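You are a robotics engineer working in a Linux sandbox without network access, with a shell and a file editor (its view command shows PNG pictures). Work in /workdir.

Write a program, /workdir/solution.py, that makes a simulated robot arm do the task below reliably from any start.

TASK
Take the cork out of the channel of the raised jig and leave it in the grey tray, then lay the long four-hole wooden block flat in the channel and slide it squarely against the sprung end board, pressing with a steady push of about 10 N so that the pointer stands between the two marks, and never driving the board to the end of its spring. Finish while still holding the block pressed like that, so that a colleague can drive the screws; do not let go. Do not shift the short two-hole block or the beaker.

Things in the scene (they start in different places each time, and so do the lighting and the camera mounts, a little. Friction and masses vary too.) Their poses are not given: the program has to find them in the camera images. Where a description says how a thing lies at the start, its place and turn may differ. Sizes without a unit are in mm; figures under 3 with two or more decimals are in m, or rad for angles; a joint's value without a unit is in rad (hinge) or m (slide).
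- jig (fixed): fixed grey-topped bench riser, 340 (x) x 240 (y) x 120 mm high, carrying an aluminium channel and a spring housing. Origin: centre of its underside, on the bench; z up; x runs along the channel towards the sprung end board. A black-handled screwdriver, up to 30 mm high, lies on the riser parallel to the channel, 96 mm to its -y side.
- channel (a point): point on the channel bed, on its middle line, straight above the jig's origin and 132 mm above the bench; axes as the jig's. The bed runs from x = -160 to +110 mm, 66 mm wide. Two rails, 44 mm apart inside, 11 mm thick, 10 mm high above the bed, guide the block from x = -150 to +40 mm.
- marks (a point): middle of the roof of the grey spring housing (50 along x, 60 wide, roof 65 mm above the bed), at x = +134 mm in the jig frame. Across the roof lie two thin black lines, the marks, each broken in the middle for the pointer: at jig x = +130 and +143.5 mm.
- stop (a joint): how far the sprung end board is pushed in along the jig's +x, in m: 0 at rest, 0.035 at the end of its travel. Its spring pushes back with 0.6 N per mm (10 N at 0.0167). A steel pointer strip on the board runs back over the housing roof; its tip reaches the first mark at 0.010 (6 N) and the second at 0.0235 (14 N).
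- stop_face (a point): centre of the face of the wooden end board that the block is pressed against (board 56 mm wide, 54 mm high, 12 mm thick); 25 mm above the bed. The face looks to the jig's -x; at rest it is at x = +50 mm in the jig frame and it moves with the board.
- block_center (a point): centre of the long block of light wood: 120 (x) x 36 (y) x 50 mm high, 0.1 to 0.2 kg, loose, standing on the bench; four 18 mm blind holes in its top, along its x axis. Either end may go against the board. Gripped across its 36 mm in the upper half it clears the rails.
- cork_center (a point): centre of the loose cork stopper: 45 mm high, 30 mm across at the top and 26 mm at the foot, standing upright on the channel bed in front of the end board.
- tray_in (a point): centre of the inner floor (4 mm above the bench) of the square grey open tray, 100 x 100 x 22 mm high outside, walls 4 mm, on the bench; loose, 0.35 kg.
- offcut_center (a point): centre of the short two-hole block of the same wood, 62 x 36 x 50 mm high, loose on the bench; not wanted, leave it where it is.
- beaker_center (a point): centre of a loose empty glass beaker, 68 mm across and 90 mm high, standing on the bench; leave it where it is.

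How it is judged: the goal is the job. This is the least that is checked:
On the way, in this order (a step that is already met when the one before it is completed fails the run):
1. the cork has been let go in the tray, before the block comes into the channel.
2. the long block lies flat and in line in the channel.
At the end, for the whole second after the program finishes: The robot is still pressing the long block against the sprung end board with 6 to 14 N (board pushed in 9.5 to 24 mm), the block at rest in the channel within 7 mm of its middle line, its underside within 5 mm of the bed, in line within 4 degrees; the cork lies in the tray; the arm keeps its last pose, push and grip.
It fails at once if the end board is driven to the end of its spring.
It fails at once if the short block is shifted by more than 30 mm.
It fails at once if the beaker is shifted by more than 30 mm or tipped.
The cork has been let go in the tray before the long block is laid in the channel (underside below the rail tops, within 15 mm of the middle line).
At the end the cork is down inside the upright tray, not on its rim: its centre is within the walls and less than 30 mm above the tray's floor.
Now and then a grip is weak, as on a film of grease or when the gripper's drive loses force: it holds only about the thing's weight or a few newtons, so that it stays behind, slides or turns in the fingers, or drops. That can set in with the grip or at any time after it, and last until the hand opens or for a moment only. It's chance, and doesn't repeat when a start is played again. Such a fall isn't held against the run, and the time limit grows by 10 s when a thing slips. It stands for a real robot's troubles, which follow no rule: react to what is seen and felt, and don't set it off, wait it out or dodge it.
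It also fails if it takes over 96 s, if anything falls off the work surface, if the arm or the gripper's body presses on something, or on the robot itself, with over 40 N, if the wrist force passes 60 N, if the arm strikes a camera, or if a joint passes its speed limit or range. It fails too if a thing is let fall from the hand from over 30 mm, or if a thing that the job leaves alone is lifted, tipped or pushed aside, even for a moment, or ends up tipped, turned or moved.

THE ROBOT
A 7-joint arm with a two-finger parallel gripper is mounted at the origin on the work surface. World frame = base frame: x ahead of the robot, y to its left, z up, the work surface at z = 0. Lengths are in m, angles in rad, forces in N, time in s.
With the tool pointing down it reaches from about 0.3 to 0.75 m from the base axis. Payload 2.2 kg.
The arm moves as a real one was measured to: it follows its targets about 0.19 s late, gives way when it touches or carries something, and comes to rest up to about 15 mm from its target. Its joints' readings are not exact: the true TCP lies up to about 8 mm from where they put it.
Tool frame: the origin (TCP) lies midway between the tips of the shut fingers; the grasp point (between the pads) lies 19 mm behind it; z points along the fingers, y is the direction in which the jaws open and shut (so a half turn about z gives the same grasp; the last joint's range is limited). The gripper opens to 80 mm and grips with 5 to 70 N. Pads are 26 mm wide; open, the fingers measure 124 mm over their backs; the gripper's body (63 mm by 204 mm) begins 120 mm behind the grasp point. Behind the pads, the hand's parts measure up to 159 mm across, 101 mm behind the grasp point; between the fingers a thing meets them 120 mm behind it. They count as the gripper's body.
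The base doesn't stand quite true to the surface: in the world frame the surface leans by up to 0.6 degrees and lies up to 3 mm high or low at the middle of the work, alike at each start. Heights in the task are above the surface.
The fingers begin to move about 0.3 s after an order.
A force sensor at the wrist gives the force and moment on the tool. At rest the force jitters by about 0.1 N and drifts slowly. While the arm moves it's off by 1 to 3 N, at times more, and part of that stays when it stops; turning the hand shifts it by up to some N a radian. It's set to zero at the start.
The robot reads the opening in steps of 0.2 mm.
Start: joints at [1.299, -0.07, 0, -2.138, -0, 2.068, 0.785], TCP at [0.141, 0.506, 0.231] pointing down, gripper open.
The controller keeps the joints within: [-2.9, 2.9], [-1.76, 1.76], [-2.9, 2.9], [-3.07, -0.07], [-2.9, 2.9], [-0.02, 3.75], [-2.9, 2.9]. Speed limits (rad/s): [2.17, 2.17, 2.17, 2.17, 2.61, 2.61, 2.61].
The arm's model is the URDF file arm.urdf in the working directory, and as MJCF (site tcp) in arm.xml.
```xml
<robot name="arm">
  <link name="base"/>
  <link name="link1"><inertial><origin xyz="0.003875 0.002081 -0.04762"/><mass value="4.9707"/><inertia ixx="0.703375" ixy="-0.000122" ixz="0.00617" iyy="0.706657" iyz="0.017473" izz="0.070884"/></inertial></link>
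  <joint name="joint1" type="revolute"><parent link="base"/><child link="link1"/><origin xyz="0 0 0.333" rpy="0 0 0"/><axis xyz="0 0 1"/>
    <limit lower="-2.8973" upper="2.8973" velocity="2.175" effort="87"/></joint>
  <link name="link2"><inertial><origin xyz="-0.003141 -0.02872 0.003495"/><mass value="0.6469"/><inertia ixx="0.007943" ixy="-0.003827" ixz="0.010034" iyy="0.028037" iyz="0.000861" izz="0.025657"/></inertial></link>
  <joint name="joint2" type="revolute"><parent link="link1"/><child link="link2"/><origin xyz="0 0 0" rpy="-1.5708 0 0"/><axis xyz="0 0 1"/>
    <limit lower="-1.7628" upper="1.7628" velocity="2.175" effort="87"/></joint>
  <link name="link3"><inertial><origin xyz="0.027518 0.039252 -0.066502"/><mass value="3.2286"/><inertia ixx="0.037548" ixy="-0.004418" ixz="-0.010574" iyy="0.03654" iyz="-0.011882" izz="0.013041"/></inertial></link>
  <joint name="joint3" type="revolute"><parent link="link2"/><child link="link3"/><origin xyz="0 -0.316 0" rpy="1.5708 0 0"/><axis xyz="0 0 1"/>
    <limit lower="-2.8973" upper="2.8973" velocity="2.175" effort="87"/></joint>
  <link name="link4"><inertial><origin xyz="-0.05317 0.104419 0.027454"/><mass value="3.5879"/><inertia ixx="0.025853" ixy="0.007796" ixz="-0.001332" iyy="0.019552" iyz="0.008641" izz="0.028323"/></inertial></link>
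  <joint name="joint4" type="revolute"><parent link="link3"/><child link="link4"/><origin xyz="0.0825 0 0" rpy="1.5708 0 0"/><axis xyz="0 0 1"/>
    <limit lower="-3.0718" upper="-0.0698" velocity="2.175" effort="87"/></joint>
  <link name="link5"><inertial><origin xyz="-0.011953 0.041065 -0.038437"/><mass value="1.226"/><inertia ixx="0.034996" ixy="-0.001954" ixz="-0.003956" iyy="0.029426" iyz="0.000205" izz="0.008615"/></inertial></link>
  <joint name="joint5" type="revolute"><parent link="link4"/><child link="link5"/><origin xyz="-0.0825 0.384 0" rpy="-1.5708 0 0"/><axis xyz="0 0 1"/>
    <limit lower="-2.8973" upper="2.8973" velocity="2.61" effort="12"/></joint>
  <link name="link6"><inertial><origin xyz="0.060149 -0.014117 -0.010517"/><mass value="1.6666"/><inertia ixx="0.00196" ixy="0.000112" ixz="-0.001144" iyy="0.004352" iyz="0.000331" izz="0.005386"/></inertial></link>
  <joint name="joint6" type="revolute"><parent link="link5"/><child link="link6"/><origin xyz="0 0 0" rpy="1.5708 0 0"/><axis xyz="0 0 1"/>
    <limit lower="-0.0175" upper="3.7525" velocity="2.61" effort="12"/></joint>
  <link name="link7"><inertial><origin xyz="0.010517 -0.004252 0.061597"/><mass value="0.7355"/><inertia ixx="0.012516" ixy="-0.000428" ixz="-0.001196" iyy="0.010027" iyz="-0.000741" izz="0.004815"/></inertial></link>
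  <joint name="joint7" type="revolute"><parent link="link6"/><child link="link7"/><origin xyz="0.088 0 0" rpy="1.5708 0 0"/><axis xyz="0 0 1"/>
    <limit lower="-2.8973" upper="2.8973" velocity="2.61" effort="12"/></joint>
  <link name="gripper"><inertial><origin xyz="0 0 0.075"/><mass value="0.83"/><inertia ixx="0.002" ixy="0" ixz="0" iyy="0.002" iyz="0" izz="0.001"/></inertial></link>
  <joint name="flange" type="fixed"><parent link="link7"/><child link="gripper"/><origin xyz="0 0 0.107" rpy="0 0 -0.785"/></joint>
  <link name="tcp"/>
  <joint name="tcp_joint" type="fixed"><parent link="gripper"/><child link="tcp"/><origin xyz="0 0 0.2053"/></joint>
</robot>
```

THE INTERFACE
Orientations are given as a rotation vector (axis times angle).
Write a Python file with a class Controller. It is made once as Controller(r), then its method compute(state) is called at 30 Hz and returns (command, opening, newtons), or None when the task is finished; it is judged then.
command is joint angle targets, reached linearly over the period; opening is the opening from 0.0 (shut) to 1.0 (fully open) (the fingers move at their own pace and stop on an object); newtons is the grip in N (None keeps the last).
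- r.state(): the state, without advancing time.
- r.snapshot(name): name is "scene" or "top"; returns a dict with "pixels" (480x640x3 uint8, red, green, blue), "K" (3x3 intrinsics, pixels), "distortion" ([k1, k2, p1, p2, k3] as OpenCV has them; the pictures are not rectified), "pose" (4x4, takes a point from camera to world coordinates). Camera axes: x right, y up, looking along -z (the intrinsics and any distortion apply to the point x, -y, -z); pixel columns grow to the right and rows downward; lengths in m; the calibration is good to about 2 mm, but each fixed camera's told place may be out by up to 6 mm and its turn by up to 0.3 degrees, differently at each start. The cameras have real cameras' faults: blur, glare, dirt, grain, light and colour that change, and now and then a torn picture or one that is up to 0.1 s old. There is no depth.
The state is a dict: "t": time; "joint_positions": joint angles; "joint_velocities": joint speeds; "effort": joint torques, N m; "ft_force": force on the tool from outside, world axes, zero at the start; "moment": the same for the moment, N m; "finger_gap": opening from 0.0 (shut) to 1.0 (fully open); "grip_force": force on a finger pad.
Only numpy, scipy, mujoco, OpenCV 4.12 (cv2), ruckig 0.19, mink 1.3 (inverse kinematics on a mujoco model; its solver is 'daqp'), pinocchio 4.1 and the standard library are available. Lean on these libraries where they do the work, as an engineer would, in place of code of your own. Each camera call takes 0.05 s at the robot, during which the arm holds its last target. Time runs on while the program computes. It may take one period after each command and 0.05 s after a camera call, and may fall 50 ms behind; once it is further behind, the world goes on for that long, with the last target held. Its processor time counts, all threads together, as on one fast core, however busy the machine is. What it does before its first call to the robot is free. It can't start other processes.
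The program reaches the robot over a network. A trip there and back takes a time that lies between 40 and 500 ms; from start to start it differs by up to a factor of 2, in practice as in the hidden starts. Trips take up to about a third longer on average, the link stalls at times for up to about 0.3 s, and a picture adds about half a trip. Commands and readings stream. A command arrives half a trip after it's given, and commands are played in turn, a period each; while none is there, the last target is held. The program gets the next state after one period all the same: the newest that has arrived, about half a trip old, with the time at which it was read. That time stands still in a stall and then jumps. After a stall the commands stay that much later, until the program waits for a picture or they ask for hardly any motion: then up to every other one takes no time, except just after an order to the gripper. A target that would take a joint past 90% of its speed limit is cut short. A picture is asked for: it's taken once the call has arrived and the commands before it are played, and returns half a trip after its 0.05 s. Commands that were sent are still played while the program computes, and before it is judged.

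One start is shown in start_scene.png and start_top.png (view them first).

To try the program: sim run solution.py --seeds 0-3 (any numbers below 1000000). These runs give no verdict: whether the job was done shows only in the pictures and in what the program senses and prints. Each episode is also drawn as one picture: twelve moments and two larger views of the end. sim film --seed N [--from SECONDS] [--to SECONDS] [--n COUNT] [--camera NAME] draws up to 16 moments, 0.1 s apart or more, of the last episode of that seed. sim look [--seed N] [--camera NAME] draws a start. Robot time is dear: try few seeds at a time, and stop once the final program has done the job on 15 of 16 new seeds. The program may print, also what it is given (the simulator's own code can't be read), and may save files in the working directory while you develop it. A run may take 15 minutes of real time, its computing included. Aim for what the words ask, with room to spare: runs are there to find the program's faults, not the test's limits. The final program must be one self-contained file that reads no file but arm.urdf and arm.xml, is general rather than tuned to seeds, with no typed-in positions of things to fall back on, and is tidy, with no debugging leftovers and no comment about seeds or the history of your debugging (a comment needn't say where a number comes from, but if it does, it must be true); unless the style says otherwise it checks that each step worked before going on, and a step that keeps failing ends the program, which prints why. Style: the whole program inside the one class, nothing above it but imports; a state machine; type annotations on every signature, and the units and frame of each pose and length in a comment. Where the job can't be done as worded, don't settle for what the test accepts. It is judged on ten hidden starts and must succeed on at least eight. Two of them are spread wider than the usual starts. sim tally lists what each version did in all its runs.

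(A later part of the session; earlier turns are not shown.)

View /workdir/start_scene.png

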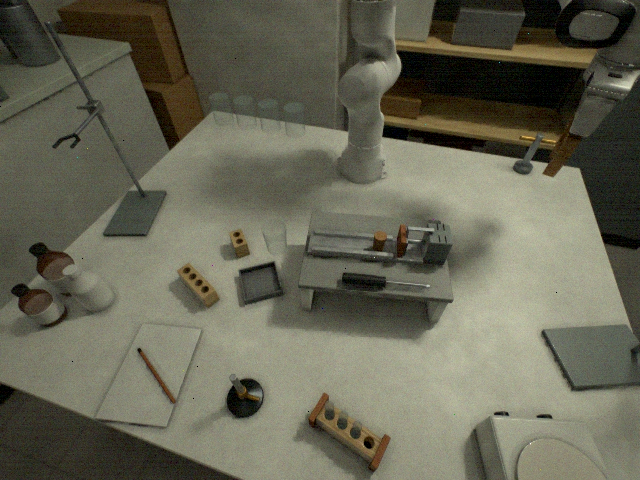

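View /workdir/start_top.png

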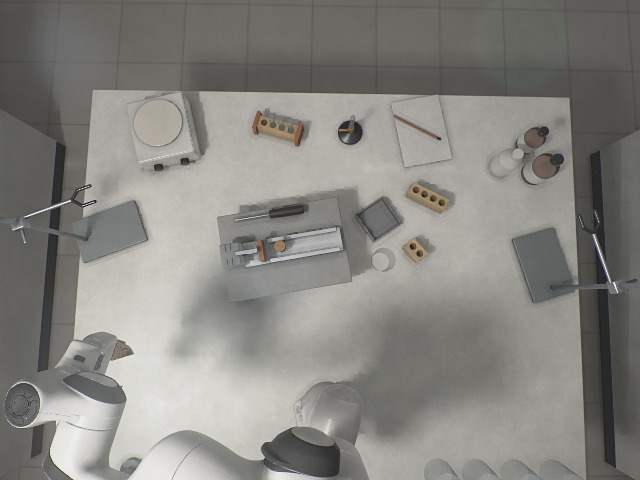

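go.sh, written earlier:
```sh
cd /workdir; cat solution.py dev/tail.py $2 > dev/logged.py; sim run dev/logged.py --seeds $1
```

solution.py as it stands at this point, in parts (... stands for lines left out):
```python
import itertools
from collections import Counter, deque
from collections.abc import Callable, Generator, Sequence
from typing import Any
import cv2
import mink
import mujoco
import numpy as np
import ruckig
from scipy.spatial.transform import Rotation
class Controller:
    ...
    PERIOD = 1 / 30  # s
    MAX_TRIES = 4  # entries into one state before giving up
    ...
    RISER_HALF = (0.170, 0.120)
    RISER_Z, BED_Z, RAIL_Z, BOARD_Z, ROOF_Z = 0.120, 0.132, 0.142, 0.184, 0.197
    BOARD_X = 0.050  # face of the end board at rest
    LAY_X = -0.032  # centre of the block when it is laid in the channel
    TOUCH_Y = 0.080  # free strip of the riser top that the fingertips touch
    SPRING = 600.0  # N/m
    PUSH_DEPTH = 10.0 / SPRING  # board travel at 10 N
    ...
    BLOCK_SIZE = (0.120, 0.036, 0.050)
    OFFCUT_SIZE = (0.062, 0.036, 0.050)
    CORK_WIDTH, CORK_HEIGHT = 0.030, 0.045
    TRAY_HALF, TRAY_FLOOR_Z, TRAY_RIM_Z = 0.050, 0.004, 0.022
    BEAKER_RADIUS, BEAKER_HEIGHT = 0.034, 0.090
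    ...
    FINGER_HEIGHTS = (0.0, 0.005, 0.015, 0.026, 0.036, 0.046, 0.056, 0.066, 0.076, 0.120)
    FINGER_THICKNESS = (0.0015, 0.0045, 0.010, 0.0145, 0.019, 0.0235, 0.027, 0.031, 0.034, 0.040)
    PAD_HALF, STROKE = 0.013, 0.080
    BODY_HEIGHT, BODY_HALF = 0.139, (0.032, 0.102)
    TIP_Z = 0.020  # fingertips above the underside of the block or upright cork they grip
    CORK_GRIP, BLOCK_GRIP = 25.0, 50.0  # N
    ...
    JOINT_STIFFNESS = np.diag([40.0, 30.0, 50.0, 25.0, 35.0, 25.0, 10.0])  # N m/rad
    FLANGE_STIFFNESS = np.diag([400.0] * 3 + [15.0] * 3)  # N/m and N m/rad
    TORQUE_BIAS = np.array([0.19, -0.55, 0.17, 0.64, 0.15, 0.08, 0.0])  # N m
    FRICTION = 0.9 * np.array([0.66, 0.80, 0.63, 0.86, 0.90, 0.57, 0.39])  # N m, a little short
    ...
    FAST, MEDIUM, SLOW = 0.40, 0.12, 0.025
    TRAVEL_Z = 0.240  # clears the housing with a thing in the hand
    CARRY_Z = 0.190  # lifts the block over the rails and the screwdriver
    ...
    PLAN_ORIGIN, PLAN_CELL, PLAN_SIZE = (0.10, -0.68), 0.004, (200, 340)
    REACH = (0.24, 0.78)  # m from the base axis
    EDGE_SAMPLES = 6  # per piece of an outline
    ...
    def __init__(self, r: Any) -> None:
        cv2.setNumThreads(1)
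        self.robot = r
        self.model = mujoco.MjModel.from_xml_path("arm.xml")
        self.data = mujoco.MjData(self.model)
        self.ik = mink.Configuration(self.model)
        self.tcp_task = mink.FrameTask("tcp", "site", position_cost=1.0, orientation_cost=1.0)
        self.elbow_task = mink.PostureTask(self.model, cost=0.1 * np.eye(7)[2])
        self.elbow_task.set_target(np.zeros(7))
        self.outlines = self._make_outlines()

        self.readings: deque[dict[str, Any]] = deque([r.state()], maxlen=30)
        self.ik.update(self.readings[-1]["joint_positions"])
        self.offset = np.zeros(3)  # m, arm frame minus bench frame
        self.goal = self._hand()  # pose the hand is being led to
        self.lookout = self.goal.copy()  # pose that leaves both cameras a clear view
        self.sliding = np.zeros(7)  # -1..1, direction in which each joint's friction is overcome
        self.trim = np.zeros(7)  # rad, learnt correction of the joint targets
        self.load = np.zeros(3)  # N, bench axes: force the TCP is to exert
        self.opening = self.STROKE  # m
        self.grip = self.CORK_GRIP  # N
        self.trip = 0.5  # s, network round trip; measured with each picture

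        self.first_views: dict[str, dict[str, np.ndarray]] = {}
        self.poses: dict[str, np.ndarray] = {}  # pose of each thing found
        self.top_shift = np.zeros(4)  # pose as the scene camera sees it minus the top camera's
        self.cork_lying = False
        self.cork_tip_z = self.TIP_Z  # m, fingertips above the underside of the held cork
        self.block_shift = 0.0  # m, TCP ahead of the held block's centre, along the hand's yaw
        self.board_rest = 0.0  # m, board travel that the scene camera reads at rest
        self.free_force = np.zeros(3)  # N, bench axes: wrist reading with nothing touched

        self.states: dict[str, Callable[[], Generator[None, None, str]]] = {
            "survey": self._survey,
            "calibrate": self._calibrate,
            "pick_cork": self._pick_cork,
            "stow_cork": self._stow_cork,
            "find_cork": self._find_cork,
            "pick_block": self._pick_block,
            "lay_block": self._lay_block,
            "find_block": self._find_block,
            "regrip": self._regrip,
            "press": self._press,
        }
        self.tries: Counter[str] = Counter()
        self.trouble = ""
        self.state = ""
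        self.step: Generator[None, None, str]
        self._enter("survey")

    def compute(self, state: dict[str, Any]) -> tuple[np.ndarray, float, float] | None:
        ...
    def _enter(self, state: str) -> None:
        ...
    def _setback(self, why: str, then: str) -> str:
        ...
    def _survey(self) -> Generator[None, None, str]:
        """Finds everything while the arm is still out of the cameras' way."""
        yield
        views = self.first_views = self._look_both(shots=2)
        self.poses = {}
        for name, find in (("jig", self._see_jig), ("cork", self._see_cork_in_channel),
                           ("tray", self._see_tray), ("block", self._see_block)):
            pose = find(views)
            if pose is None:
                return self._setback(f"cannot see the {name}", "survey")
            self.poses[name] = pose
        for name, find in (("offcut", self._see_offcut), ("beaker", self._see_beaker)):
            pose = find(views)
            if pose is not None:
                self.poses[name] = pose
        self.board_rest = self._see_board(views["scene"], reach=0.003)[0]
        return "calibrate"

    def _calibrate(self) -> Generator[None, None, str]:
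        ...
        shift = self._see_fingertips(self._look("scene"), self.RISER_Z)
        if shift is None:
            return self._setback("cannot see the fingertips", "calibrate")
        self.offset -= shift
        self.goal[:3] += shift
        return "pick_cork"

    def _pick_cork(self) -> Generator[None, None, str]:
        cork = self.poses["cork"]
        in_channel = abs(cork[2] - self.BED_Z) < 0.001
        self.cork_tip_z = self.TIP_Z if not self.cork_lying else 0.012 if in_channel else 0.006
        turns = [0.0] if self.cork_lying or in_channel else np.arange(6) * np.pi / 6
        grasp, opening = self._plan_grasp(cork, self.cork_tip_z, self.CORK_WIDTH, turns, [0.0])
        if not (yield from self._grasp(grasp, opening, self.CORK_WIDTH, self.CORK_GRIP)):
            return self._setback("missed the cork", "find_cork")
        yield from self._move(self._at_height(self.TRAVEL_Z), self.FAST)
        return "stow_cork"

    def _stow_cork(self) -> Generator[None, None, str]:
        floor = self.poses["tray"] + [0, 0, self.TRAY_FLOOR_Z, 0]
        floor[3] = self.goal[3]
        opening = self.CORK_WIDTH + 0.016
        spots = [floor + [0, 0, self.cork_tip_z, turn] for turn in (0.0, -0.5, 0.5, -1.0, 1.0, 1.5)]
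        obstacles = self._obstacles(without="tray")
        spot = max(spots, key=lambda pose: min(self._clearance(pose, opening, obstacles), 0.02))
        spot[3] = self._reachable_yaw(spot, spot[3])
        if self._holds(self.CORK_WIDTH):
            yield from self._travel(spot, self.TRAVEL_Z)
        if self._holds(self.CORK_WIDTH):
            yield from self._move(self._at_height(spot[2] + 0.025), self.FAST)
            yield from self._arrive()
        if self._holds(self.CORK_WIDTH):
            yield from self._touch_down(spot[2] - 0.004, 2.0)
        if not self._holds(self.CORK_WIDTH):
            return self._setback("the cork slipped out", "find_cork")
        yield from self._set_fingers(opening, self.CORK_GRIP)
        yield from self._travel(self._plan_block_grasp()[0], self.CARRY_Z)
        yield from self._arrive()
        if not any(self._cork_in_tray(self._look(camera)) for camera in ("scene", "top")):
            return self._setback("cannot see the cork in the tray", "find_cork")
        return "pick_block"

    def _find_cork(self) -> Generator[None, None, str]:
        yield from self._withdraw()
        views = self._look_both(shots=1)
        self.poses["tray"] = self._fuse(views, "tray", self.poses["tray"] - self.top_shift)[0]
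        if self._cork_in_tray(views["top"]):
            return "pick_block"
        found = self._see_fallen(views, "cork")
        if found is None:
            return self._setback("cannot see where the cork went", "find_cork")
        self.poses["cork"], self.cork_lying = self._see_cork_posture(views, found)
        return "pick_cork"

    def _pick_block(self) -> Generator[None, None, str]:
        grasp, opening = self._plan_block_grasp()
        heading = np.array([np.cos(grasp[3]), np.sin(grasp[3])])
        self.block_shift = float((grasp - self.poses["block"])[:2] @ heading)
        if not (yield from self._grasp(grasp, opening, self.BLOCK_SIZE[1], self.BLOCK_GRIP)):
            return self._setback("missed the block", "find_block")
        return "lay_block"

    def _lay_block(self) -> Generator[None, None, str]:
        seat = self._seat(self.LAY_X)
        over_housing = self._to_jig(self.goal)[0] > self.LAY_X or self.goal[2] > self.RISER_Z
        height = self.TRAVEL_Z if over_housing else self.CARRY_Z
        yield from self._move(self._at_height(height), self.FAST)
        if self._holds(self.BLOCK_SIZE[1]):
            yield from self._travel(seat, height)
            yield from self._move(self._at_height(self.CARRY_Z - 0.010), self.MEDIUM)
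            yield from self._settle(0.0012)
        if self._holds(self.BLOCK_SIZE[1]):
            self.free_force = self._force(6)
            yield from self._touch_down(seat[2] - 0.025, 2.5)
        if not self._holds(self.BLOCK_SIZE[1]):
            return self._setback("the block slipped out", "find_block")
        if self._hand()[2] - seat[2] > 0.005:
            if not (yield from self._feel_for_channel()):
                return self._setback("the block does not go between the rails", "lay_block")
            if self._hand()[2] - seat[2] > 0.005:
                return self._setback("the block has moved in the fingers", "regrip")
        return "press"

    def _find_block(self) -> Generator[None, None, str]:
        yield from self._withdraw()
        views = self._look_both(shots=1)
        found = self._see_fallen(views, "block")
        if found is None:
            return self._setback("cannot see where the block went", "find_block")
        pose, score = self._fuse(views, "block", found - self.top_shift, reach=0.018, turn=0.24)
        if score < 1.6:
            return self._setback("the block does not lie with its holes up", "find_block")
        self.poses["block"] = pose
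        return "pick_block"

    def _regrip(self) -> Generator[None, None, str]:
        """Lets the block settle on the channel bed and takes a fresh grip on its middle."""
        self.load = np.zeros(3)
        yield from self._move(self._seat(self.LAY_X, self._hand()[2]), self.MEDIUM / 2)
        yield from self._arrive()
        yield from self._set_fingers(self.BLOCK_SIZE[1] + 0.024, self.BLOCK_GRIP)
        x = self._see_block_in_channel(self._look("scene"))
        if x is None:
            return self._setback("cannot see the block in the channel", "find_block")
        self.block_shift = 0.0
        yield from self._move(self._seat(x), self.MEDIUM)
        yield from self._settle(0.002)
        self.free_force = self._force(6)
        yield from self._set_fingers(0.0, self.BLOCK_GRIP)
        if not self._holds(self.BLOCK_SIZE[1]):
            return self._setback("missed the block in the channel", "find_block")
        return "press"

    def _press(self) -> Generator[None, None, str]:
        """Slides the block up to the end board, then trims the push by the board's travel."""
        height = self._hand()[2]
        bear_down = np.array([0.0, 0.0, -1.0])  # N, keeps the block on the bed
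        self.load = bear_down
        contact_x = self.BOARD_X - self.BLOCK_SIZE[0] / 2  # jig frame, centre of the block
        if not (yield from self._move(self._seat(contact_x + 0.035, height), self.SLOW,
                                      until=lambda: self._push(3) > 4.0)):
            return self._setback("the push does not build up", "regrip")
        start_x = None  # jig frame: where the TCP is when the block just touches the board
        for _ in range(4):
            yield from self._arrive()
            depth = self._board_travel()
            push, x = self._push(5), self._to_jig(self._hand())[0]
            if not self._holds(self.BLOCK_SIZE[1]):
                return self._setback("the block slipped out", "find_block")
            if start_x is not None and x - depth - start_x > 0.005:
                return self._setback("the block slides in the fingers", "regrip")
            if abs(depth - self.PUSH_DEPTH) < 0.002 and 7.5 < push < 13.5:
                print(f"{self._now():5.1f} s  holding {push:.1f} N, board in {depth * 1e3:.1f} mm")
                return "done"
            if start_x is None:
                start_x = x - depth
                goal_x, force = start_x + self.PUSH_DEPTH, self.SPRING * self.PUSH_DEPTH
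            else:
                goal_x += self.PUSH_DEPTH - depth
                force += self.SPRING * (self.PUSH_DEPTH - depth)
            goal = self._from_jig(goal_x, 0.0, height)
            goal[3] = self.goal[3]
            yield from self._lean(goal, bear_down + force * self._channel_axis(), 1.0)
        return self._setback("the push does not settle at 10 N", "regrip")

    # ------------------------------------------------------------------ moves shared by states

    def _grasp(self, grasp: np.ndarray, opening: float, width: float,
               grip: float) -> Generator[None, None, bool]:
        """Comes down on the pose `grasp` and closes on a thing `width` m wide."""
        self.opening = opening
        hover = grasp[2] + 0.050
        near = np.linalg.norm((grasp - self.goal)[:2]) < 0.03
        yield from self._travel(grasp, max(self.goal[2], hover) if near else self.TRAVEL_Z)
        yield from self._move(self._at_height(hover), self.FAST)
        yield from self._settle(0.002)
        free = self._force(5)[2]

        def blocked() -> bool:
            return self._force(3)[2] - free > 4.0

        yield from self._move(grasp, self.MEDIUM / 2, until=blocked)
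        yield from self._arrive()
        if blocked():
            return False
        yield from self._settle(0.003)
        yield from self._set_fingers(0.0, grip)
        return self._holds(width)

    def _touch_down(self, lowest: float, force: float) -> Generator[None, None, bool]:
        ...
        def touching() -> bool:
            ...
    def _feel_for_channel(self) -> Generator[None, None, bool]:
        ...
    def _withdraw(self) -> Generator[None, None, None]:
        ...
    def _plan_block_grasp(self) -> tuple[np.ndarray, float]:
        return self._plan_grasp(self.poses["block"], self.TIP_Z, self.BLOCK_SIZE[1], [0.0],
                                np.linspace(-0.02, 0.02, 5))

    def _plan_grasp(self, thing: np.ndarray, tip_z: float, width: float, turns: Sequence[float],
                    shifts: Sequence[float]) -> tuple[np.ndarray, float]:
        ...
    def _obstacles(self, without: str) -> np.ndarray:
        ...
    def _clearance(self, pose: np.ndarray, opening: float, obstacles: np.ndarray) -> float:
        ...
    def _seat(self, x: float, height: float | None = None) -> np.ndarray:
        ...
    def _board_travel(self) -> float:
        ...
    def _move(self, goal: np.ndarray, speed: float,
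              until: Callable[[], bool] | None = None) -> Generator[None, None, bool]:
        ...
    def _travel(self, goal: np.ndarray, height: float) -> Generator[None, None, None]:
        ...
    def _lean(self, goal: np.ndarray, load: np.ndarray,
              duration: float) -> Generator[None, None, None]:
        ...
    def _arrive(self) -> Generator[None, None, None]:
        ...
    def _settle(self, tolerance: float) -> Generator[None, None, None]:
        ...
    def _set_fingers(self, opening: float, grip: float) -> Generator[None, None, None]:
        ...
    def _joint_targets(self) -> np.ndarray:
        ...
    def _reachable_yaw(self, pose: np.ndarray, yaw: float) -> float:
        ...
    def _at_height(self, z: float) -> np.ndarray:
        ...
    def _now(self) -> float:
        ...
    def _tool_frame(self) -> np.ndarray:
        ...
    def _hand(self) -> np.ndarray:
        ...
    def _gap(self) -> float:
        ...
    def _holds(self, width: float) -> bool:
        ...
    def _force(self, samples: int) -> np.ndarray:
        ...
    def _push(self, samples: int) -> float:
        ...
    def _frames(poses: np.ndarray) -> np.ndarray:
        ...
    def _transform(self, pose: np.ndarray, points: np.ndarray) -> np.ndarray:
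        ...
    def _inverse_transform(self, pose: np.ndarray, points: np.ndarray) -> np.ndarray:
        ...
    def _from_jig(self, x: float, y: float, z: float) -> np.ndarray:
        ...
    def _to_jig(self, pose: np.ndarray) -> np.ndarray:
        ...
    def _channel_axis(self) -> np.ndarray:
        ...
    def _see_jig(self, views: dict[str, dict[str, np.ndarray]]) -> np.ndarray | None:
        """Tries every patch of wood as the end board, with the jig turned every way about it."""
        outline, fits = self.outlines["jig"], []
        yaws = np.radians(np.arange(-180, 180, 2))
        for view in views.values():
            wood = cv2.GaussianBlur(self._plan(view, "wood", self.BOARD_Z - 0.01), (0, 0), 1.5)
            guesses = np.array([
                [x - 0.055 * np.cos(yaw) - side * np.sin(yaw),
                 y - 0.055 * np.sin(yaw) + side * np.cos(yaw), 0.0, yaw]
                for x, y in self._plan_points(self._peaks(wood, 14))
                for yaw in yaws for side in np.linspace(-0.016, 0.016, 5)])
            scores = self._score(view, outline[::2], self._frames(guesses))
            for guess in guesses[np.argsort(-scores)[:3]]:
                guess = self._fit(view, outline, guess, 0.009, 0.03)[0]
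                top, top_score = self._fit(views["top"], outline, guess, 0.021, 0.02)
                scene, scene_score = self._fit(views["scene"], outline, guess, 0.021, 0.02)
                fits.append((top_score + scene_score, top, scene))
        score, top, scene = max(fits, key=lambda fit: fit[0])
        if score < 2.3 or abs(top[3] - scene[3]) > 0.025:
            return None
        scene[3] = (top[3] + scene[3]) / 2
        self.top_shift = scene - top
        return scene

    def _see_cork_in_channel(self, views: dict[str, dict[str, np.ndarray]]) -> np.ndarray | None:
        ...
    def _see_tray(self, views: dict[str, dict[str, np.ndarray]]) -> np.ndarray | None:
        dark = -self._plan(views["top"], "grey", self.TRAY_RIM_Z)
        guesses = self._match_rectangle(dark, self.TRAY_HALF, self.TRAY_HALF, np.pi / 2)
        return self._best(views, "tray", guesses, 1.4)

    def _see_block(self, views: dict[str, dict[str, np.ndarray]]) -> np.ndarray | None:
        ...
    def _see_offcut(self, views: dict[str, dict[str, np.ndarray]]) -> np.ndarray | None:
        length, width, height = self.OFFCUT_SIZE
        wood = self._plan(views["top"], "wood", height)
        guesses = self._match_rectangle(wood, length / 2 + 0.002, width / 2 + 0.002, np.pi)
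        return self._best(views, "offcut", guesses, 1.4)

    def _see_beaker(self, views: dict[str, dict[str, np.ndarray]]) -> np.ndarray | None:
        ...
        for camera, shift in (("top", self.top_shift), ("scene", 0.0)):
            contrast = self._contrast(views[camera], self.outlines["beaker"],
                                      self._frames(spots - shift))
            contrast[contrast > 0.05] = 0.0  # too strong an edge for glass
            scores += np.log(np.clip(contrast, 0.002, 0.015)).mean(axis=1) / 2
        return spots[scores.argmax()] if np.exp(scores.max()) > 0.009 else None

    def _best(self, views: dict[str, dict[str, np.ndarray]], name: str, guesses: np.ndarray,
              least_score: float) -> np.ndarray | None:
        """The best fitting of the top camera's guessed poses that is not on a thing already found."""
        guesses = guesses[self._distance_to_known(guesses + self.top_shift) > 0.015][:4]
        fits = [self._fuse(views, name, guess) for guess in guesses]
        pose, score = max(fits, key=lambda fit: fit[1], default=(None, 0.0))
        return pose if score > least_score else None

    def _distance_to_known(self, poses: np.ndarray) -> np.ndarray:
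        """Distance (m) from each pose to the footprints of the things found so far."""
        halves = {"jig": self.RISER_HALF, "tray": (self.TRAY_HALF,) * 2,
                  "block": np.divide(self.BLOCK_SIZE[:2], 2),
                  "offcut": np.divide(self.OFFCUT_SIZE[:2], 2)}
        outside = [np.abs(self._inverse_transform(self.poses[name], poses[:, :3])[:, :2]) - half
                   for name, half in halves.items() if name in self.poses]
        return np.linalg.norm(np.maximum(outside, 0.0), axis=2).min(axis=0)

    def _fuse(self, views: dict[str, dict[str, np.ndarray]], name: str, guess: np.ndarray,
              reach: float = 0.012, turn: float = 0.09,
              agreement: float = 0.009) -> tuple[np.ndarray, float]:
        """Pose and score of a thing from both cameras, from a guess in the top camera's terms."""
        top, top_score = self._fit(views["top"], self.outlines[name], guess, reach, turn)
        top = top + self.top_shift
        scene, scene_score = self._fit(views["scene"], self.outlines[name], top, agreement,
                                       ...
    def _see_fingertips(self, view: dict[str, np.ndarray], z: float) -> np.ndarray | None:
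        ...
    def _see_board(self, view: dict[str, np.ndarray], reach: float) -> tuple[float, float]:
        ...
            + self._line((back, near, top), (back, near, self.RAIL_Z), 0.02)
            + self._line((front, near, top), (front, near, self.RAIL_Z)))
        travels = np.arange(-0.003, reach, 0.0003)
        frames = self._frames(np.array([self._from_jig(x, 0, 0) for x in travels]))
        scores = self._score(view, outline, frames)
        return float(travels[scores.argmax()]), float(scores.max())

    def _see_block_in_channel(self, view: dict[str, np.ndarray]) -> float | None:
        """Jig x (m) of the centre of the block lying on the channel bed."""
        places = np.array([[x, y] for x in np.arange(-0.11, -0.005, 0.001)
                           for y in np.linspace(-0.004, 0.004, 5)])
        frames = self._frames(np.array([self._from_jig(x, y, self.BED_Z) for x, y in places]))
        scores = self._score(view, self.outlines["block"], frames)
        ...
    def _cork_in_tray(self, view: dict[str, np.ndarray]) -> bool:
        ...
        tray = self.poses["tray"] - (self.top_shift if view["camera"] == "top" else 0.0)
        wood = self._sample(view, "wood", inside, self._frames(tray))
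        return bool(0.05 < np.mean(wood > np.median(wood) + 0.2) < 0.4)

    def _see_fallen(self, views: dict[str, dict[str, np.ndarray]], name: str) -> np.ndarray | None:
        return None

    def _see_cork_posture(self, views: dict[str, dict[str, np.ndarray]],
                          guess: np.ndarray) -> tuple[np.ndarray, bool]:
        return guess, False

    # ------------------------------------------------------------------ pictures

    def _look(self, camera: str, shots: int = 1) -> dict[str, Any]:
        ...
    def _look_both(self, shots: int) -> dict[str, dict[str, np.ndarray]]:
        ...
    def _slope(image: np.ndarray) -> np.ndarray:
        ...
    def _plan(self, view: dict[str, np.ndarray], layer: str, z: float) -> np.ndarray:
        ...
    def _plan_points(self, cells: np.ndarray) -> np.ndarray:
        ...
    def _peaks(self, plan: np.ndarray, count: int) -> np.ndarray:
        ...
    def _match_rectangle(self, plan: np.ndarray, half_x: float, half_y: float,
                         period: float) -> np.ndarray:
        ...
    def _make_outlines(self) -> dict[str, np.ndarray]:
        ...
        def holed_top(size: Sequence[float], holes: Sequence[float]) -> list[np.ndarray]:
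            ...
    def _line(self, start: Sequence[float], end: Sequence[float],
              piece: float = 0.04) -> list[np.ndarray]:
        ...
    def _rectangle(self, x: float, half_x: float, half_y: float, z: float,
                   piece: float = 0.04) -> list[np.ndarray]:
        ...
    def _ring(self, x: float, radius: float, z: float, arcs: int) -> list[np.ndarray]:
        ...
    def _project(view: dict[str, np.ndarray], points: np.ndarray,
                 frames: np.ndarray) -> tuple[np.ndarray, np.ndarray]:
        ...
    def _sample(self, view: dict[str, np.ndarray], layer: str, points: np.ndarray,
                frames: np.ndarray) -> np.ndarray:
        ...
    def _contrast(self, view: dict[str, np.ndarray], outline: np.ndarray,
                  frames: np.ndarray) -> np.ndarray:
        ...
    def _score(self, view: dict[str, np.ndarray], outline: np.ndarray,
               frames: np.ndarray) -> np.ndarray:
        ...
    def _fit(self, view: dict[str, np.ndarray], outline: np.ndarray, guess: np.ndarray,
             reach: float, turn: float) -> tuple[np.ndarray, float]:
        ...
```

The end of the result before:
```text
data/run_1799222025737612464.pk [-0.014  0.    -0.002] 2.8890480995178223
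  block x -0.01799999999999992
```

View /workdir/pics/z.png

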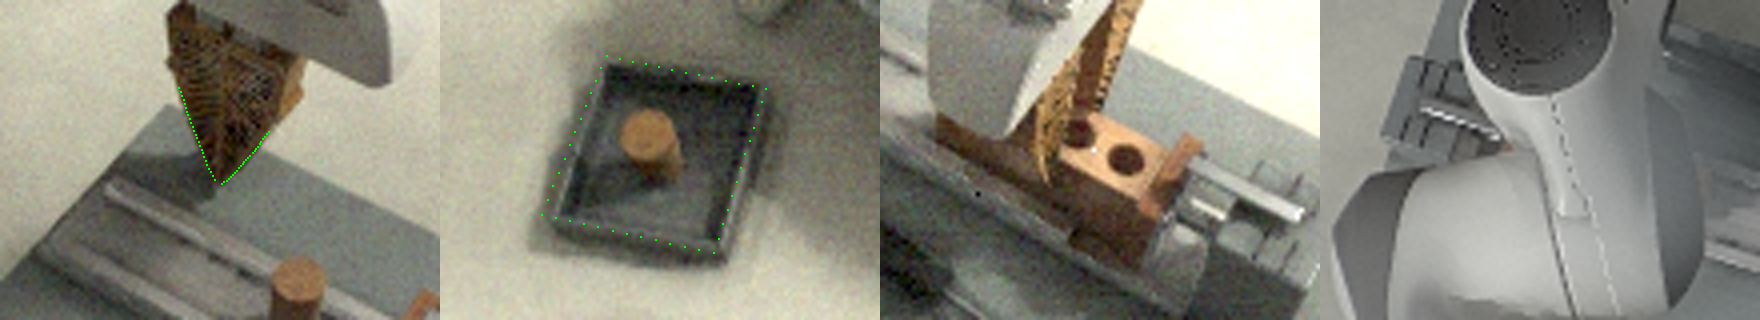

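```bash
cd /workdir; cat > dev/ed.py <<'E'
import re
class Ed:
    def __init__(s): s.s=open('/workdir/solution.py').read()
    def rep(s,a,b):
        assert s.s.count(a)==1,(s.s.count(a),a); s.s=s.s.replace(a,b)
    def meth(s,name,new):
        m=re.search(r'    def '+name+r'\(.*?\n(?=\n    (def |@|# ---)|\Z)',s.s,re.S); assert m,name
        s.s=s.s[:m.start()]+new.lstrip('\n')+s.s[m.end()+(0 if new else 1):]
    def save(s): open('/workdir/solution.py','w').write(s.s)
E
python - <<'E'
import sys; sys.path.insert(0,'dev')
from ed import Ed
e=Ed()
e.rep("""        self.cork_lying = False
        self.cork_tip_z = self.TIP_Z  # m, fingertips above the underside of the held cork
""","""        self.cork_tip_z = self.TIP_Z  # m, fingertips above the cork's underside when gripping it
        self.cork_turns: Sequence[float] = [0.0]  # rad from the cork's yaw: the grips allowed
        self.cork_start = np.zeros(4)  # pose in which the first views show the cork
        self.block_x = self.LAY_X  # m, jig frame: centre of the block once it is in the channel
""")
e.rep("""        self.board_rest = self._see_board(""","""        self.cork_start = self.poses["cork"]
        self.board_rest = self._see_board(""")
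e.meth('_pick_cork','''
    def _pick_cork(self) -> Generator[None, None, str]:
        grasp, opening = self._plan_grasp(self.poses["cork"], self.cork_tip_z, self.CORK_WIDTH,
                                          self.cork_turns, [0.0])
        if not (yield from self._grasp(grasp, opening, self.CORK_WIDTH, self.CORK_GRIP)):
            return self._setback("missed the cork", "find_cork")
        yield from self._move(self._at_height(self.TRAVEL_Z), self.FAST)
        return "stow_cork"
''')
e.rep("self._travel(self._plan_block_grasp()[0], self.CARRY_Z)","self._travel(self._plan_block_grasp()[0], self.TRAVEL_Z)")
e.meth('_find_cork','''
    def _find_cork(self) -> Generator[None, None, str]:
        yield from self._withdraw()
        views = self._look_both(shots=1)
        self.poses["tray"] = self._fuse(views, "tray", self.poses["tray"] - self.top_shift)[0]
        found = self._see_loose_cork(views["top"])
        if found is None:
            return self._setback("cannot see where the cork went", "find_cork")
        cork, oblong = found
        if np.abs(self._inverse_transform(self.poses["tray"], cork[:3])[:2]).max() < 0.034:
            return "pick_block"
        self.poses["cork"] = cork
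        self.cork_turns = [0.0] if oblong else np.arange(6) * np.pi / 6
        # Low enough for a cork on its side, but in the channel still above the rails.
        self.cork_tip_z = 0.012 if cork[2] == self.BED_Z else 0.006
        return "pick_cork"
''')
e.rep("""        return "lay_block"

    def _lay""","""        x, y, z = self._to_jig(self.poses["block"])
        if z == self.BED_Z and abs(y) < 0.006:
            self.block_x = x
            return "press"
        return "lay_block"

    def _lay""")
e.rep("""        seat = self._seat(self.LAY_X)
""","""        self.block_x = self.LAY_X
        seat = self._seat(self.LAY_X)
""")
e.meth('_find_block','''
    def _find_block(self) -> Generator[None, None, str]:
        yield from self._withdraw()
        self.poses.pop("block", None)
        block = self._see_block(self._look_both(shots=1), on_jig_too=True)
        if block is None:
            return self._setback("cannot see the block lying with its holes up", "find_block")
        self.poses["block"] = block
        return "pick_block"
''')
e.meth('_regrip','''
    def _regrip(self) -> Generator[None, None, str]:
        """Lets the block settle on the channel bed and takes a fresh grip on its middle."""
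        hand = self._hand()
        eased = self._at_height(hand[2])
        eased[:2] = (hand[:3] - self._channel_axis() * max(self._push(5), 0.0) / self.SPRING)[:2]
        yield from self._lean(eased, np.zeros(3), 0.6)
        yield from self._set_fingers(self.BLOCK_SIZE[1] + 0.024, self.BLOCK_GRIP)
        self.block_shift = 0.0
        yield from self._move(self._seat(self.block_x), self.MEDIUM)
        yield from self._settle(0.002)
        self.free_force = self._force(6)
        yield from self._set_fingers(0.0, self.BLOCK_GRIP)
        if not self._holds(self.BLOCK_SIZE[1]):
            return self._setback("missed the block in the channel", "find_block")
        return "press"
''')
e.meth('_press','''
    def _press(self) -> Generator[None, None, str]:
        """Slides the block up to the end board, then trims the push by the board's travel."""
        height = self._hand()[2]
        self.load = bear_down = np.array([0.0, 0.0, -1.0])  # N, keeps the block on the bed
        self.block_x = self.BOARD_X - self.BLOCK_SIZE[0] / 2
        yield from self._move(self._seat(self.block_x + 0.032, height), self.SLOW,
                              until=lambda: self._push(3) > 4.0)
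        touch_x = None  # m, jig frame: the TCP when the block just touches the board at rest
        for _ in range(5):
            yield from self._arrive()
            depth = self._board_travel()
            push, x = self._push(5), self._to_jig(self._hand())[0]
            if not self._holds(self.BLOCK_SIZE[1]):
                return self._setback("the block slipped out", "find_block")
            if depth < 0.003 or self.readings[-1]["grip_force"] < self.BLOCK_GRIP / 2:
                return self._setback("the grip does not carry the push", "regrip")
            if x - depth > (self.BOARD_X - 2 * self.PAD_HALF if touch_x is None else touch_x + 0.005):
                return self._setback("the block slides in the fingers", "regrip")
            if abs(depth - self.PUSH_DEPTH) < 0.002 and 7.5 < push < 13.5:
                print(f"{self._now():5.1f} s  holding {push:.1f} N, board in {depth * 1e3:.1f} mm")
                return "done"
            if touch_x is None:
                touch_x, aim = x - depth, self.PUSH_DEPTH + 0.001  # a little over, for friction
            else:
                aim += 0.7 * (self.PUSH_DEPTH - depth)
            goal = np.append(self._from_jig(touch_x + aim, 0.0, height)[:3], self.goal[3])
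            yield from self._lean(goal, bear_down + self.SPRING * aim * self._channel_axis(), 0.8)
        return self._setback("the push does not settle at 10 N", "regrip")
''')
e.rep("np.linspace(-0.02, 0.02, 5)","np.linspace(-0.016, 0.016, 5)")
e.rep("""        yield from self._set_fingers(0.0, grip)
""","""        self.free_force = self._force(5)
        yield from self._set_fingers(0.0, grip)
""")
e.meth('_see_block','''
    def _see_block(self, views: dict[str, dict[str, np.ndarray]],
                   on_jig_too: bool = False) -> np.ndarray | None:
        length, width, height = self.BLOCK_SIZE

        def guesses_at(z: float) -> np.ndarray:
            wood = self._plan(views["top"], "wood", z + height)
            return self._match_rectangle(wood, length / 2, width / 2 + 0.002, np.pi)

        if not on_jig_too:
            return self._best(views, "block", self._unclaimed(guesses_at(0.0)), 1.6)
        guesses = list(self._unclaimed(guesses_at(0.0), but="tray"))
        for guess in guesses_at(self.BED_Z)[:4]:
            if self._support(guess + self.top_shift) > 0.0:
                guesses += [guess + [0, 0, z, 0] for z in (self.RISER_Z, self.BED_Z, self.RAIL_Z)]
        return self._best(views, "block", guesses, 1.7)
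''')
e.rep('self._best(views, "tray", guesses, 1.4)','self._best(views, "tray", self._unclaimed(guesses), 1.4)')
e.rep('self._best(views, "offcut", guesses, 1.4)','self._best(views, "offcut", self._unclaimed(guesses), 1.4)')
e.meth('_best','''
    def _best(self, views: dict[str, dict[str, np.ndarray]], name: str,
              guesses: Sequence[np.ndarray], least_score: float) -> np.ndarray | None:
        """The pose that fits best, starting from each of the top camera's guessed poses."""
        fits = [self._fuse(views, name, guess) for guess in guesses]
        pose, score = max(fits, key=lambda fit: fit[1], default=(None, 0.0))
        return pose if score > least_score else None

    def _unclaimed(self, guesses: np.ndarray, but: str = "") -> np.ndarray:
        """The first few of the top camera's guessed poses that are not on a thing already found."""
        return guesses[self._distance_to_known(guesses + self.top_shift, but) > 0.015][:4]

    def _support(self, pose: np.ndarray) -> float:
        """Height (m, bench frame) of what a small thing at that x, y rests on."""
        x, y, _ = np.abs(self._to_jig(pose))
        if x > self.RISER_HALF[0] or y > self.RISER_HALF[1]:
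            return 0.0
        return self.BED_Z if y < 0.036 else self.RISER_Z
''')
e.rep("def _distance_to_known(self, poses: np.ndarray) ->",'def _distance_to_known(self, poses: np.ndarray, but: str = "") ->')
e.rep("for name, half in halves.items() if name in self.poses]","for name, half in halves.items() if name in self.poses and name != but]")
e.meth('_see_block_in_channel','')
e.meth('_see_fallen','')
e.meth('_see_cork_posture','''
    def _see_loose_cork(self, view: dict[str, np.ndarray]) -> tuple[np.ndarray, bool] | None:
        """Pose of the patch of wood that is new in the top view, and whether it looks oblong."""
        before = self.first_views["top"]["wood"].copy()
        rims = np.vstack([arc for z in (0.0, self.CORK_HEIGHT) for arc in self._ring(0, 0.021, z, 4)])
        u, v = self._project(view, rims, self._frames(self.cork_start - self.top_shift))
        cv2.fillConvexPoly(before, cv2.convexHull(np.column_stack([u[0], v[0]]).astype(np.int32)), 0)
        fresh = {**view, "wood": view["wood"] - np.maximum(cv2.dilate(before, np.ones((3, 3))), 0)}
        for z in (self.BED_Z, self.RISER_Z, 0.0):
            wood = self._plan(fresh, "wood", z + 0.018)
            peak = tuple(self._peaks(cv2.GaussianBlur(wood, (0, 0), 2.0), 1)[0])
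            labels = cv2.connectedComponents((wood > max(wood[peak] / 2, 0.08)).astype(np.uint8))[1]
            points = self._plan_points(np.argwhere(labels == labels[peak]))
            if not 3e-4 < len(points) * self.PLAN_CELL ** 2 < 3e-3:
                return None
            spread, axes = np.linalg.eigh(np.cov(points.T))
            pose = np.array([*points.mean(axis=0), z, np.arctan2(axes[1, 1], axes[0, 1])])
            pose += self.top_shift
            if self._support(pose) == z or z == 0.0:
                break
        oblong = bool(spread[1] > 1.4 ** 2 * spread[0])
        if not oblong:
            pose[3] = self.poses["jig"][3]
        return pose, oblong
''')
e.save()
E
sed -i "s/; print('  block x'.*//" dev/pics.py
sh dev/go.sh 1-4; python dev/pics.py 4
```

View /workdir/pics/z.png

```text
seed 1: ran (48.3 s, 0.78 s of it while the program computed)
  peaks (forces smoothed over 0.04 s; joint_speed as a share of its limit): {'wrist_N': 10.0, 'joint_speed': 0.6}
  printed:
      0.0 -> survey hand_jig  off [0. 0. 0.] trip 0.5
    /workdir/data/run_1799222187523724194.pk
      1.4 -> calibrate hand_jig [381.8 346.  230.8] off [0. 0. 0.] trip 0.19
      8.0 -> pick_cork hand_jig [ -2.7  81.  120. ] off [0.8 1.1 1.8] trip 0.19
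       fingers 0 gap 25.7 grip 25.0 err [-0.3  0.3  0.5] z 152.5
     16.6 -> stow_cork hand_jig [-57.8  -2.5 176.6] off [0.8 1.1 1.8] trip 0.19
       fingers 46 gap 46.1 grip 0.0 err [-0.4 -0.2  4. ] z 19.4
     26.8 -> pick_block hand_jig [-498.3  285.   239. ] off [0.8 1.1 1.8] trip 0.19
       fingers 0 gap 33.7 grip 49.9 err [-2.1  0.8 -2. ] z 18.1
     33.5 -> lay_block hand_jig [-496.2  286.8   18.1] off [0.8 1.1 1.8] trip 0.19
     41.9 -> press hand_jig [-31.7  -1.8 150. ] off [0.8 1.1 1.8] trip 0.19
       board 30.9 score 0.89 felt 11.0 hand [ -0.2  -0.8 150. ] F [-6.6 -0.   1.8] tilt [-0.2 -0.1] yaw -0.0
       board 36.3 score 0.99 felt 16.7 hand [ 5.5e+00 -1.0e-01  1.5e+02] F [-10.   -2.    0.2] tilt [-0.1 -0.1] yaw 0.5
     46.2 s  holding 10.0 N, board in 16.7 mm
     46.2 -> done hand_jig [ 5.5e+00 -1.0e-01  1.5e+02] off [0.8 1.1 1.8] trip 0.19
seed 2: ran (53.15 s, 0.84 s of it while the program computed)
  peaks (forces smoothed over 0.04 s; joint_speed as a share of its limit): {'wrist_N': 12.9, 'joint_speed': 0.45}
  printed:
      0.0 -> survey hand_jig  off [0. 0. 0.] trip 0.5
    /workdir/data/run_1799222187523721344.pk
      1.9 -> calibrate hand_jig [183.1 498.7 230.8] off [0. 0. 0.] trip 0.21
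      9.3 -> pick_cork hand_jig [-98.9  87.5 120. ] off [ 7.1 -4.5  1.7] trip 0.21
       fingers 0 gap 25.7 grip 25.0 err [-1.6  0.6  2. ] z 154.0
     18.8 -> stow_cork hand_jig [-29.5   1.7 165.9] off [ 7.1 -4.5  1.7] trip 0.21
       fingers 46 gap 46.1 grip 0.0 err [-0.4 -3.2  4. ] z 24.5
     29.5 -> pick_block hand_jig [-481.4 -161.2  239.2] off [ 7.1 -4.5  1.7] trip 0.21
       fingers 0 gap 33.7 grip 50.1 err [ 0.2 -0.3  2.2] z 21.9
     37.1 -> lay_block hand_jig [-478.4 -161.8   21.9] off [ 7.1 -4.5  1.7] trip 0.21
     45.4 -> press hand_jig [-33.4  -0.7 153.3] off [ 7.1 -4.5  1.7] trip 0.21
       board 10.2 score 2.51 felt 11.0 hand [  7.    0.3 153.8] F [-6.6 -0.   1.4] tilt [-0.5  0.6] yaw -0.0
       board 16.2 score 2.47 felt 16.1 hand [ 13.5  -0.2 153.8] F [-9.6  0.3 -0.1] tilt [0. 0.] yaw 0.4
     50.7 s  holding 9.6 N, board in 16.2 mm
     50.7 -> done hand_jig [ 13.5  -0.2 153.8] off [ 7.1 -4.5  1.7] trip 0.21
seed 3: ran (47.53 s, 0.87 s of it while the program computed)
  peaks (forces smoothed over 0.04 s; joint_speed as a share of its limit): {'wrist_N': 10.28, 'joint_speed': 0.55}
  printed:
      0.0 -> survey hand_jig  off [0. 0. 0.] trip 0.5
    /workdir/data/run_1799222187526044038.pk
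      1.4 -> calibrate hand_jig [434.4 425.6 230.8] off [0. 0. 0.] trip 0.18
      8.2 -> pick_cork hand_jig [  0.6  82.1 120. ] off [ 2.2 -1.9  1.7] trip 0.18
       fingers 0 gap 25.7 grip 25.0 err [-0.2  0.7  0.5] z 152.5
     17.1 -> stow_cork hand_jig [-79.9  -0.8 193.8] off [ 2.2 -1.9  1.7] trip 0.18
       fingers 46 gap 46.1 grip 0.0 err [-0.3  0.5  4. ] z 22.9
     27.4 -> pick_block hand_jig [-303.3  230.1  240.9] off [ 2.2 -1.9  1.7] trip 0.18
       fingers 0 gap 33.7 grip 49.9 err [ 0.1 -0.5  1.3] z 21.3
     33.0 -> lay_block hand_jig [-306.9  226.6   21.3] off [ 2.2 -1.9  1.7] trip 0.18
     40.9 -> press hand_jig [-31.9  -2.  153.5] off [ 2.2 -1.9  1.7] trip 0.18
       board 10.8 score 2.29 felt 11.2 hand [  0.3  -0.7 153.6] F [-6.7 -0.   1.8] tilt [-0.3 -0.1] yaw -0.1
       board 15.0 score 2.33 felt 15.1 hand [  4.8  -0.2 153.6] F [-9.1 -2.1  0.6] tilt [-0.2 -0. ] yaw 0.3
     45.4 s  holding 9.1 N, board in 15.0 mm
     45.4 -> done hand_jig [  4.8  -0.2 153.6] off [ 2.2 -1.9  1.7] trip 0.18
seed 4: ran (55.05 s, 0.74 s of it while the program computed)
  peaks (forces smoothed over 0.04 s; joint_speed as a share of its limit): {'wrist_N': 16.15, 'joint_speed': 0.81}
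  printed:
      0.0 -> survey hand_jig  off [0. 0. 0.] trip 0.5
    /workdir/data/run_1799222187533884869.pk
      2.4 -> calibrate hand_jig [276.4 479.5 230.8] off [0. 0. 0.] trip 0.3
     10.3 -> pick_cork hand_jig [-102.    89.4  120. ] off [ 9.8 -2.3  1.8] trip 0.3
       fingers 0 gap 25.7 grip 25.0 err [0.2 0.4 0.5] z 152.5
     19.7 -> stow_cork hand_jig [-29.6  -1.6 159.8] off [ 9.8 -2.3  1.8] trip 0.3
       fingers 46 gap 46.1 grip 0.0 err [0.4 0.2 4. ] z 23.0
     30.8 -> pick_block hand_jig [-485.5  -74.6  238. ] off [ 9.8 -2.3  1.8] trip 0.3
       fingers 0 gap 33.7 grip 49.9 err [-1.4  0.9  0.1] z 20.2
     38.0 -> lay_block hand_jig [-483.7  -71.8   20.2] off [ 9.8 -2.3  1.8] trip 0.3
     46.6 -> press hand_jig [-31.2  -1.9 151.5] off [ 9.8 -2.3  1.8] trip 0.3
       board 12.0 score 1.77 felt 14.8 hand [ 4.10e+00 -1.00e-01  1.52e+02] F [-8.9 -0.3  2.7] tilt [-0.7  0.5] yaw -0.1
       board 16.8 score 1.69 felt 17.6 hand [  8.6  -1.  151.9] F [-10.5   0.4   1.8] tilt [-0.4 -0. ] yaw 0.5
     52.4 s  holding 10.5 N, board in 16.8 mm
     52.4 -> done hand_jig [  8.6  -1.  151.9] off [ 9.8 -2.3  1.8] trip 0.3
seed 1 drawn, picture: /workdir/pics/film_28_1.png
seed 2 drawn, picture: /workdir/pics/film_28_2.png
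seed 3 drawn, picture: /workdir/pics/film_28_3.png
seed 4 drawn, picture: /workdir/pics/film_28_4.png
4 run
data/run_1799222187523721344.pk [-0.007  0.005 -0.002] 3.068640947341919
data/run_1799222187523724194.pk [-0.001 -0.001 -0.002] 2.5077099800109863
data/run_1799222187526044038.pk [-0.002  0.002 -0.002] 2.7469029426574707
data/run_1799222187533884869.pk [-0.01   0.002 -0.002] 1.9472370147705078
```

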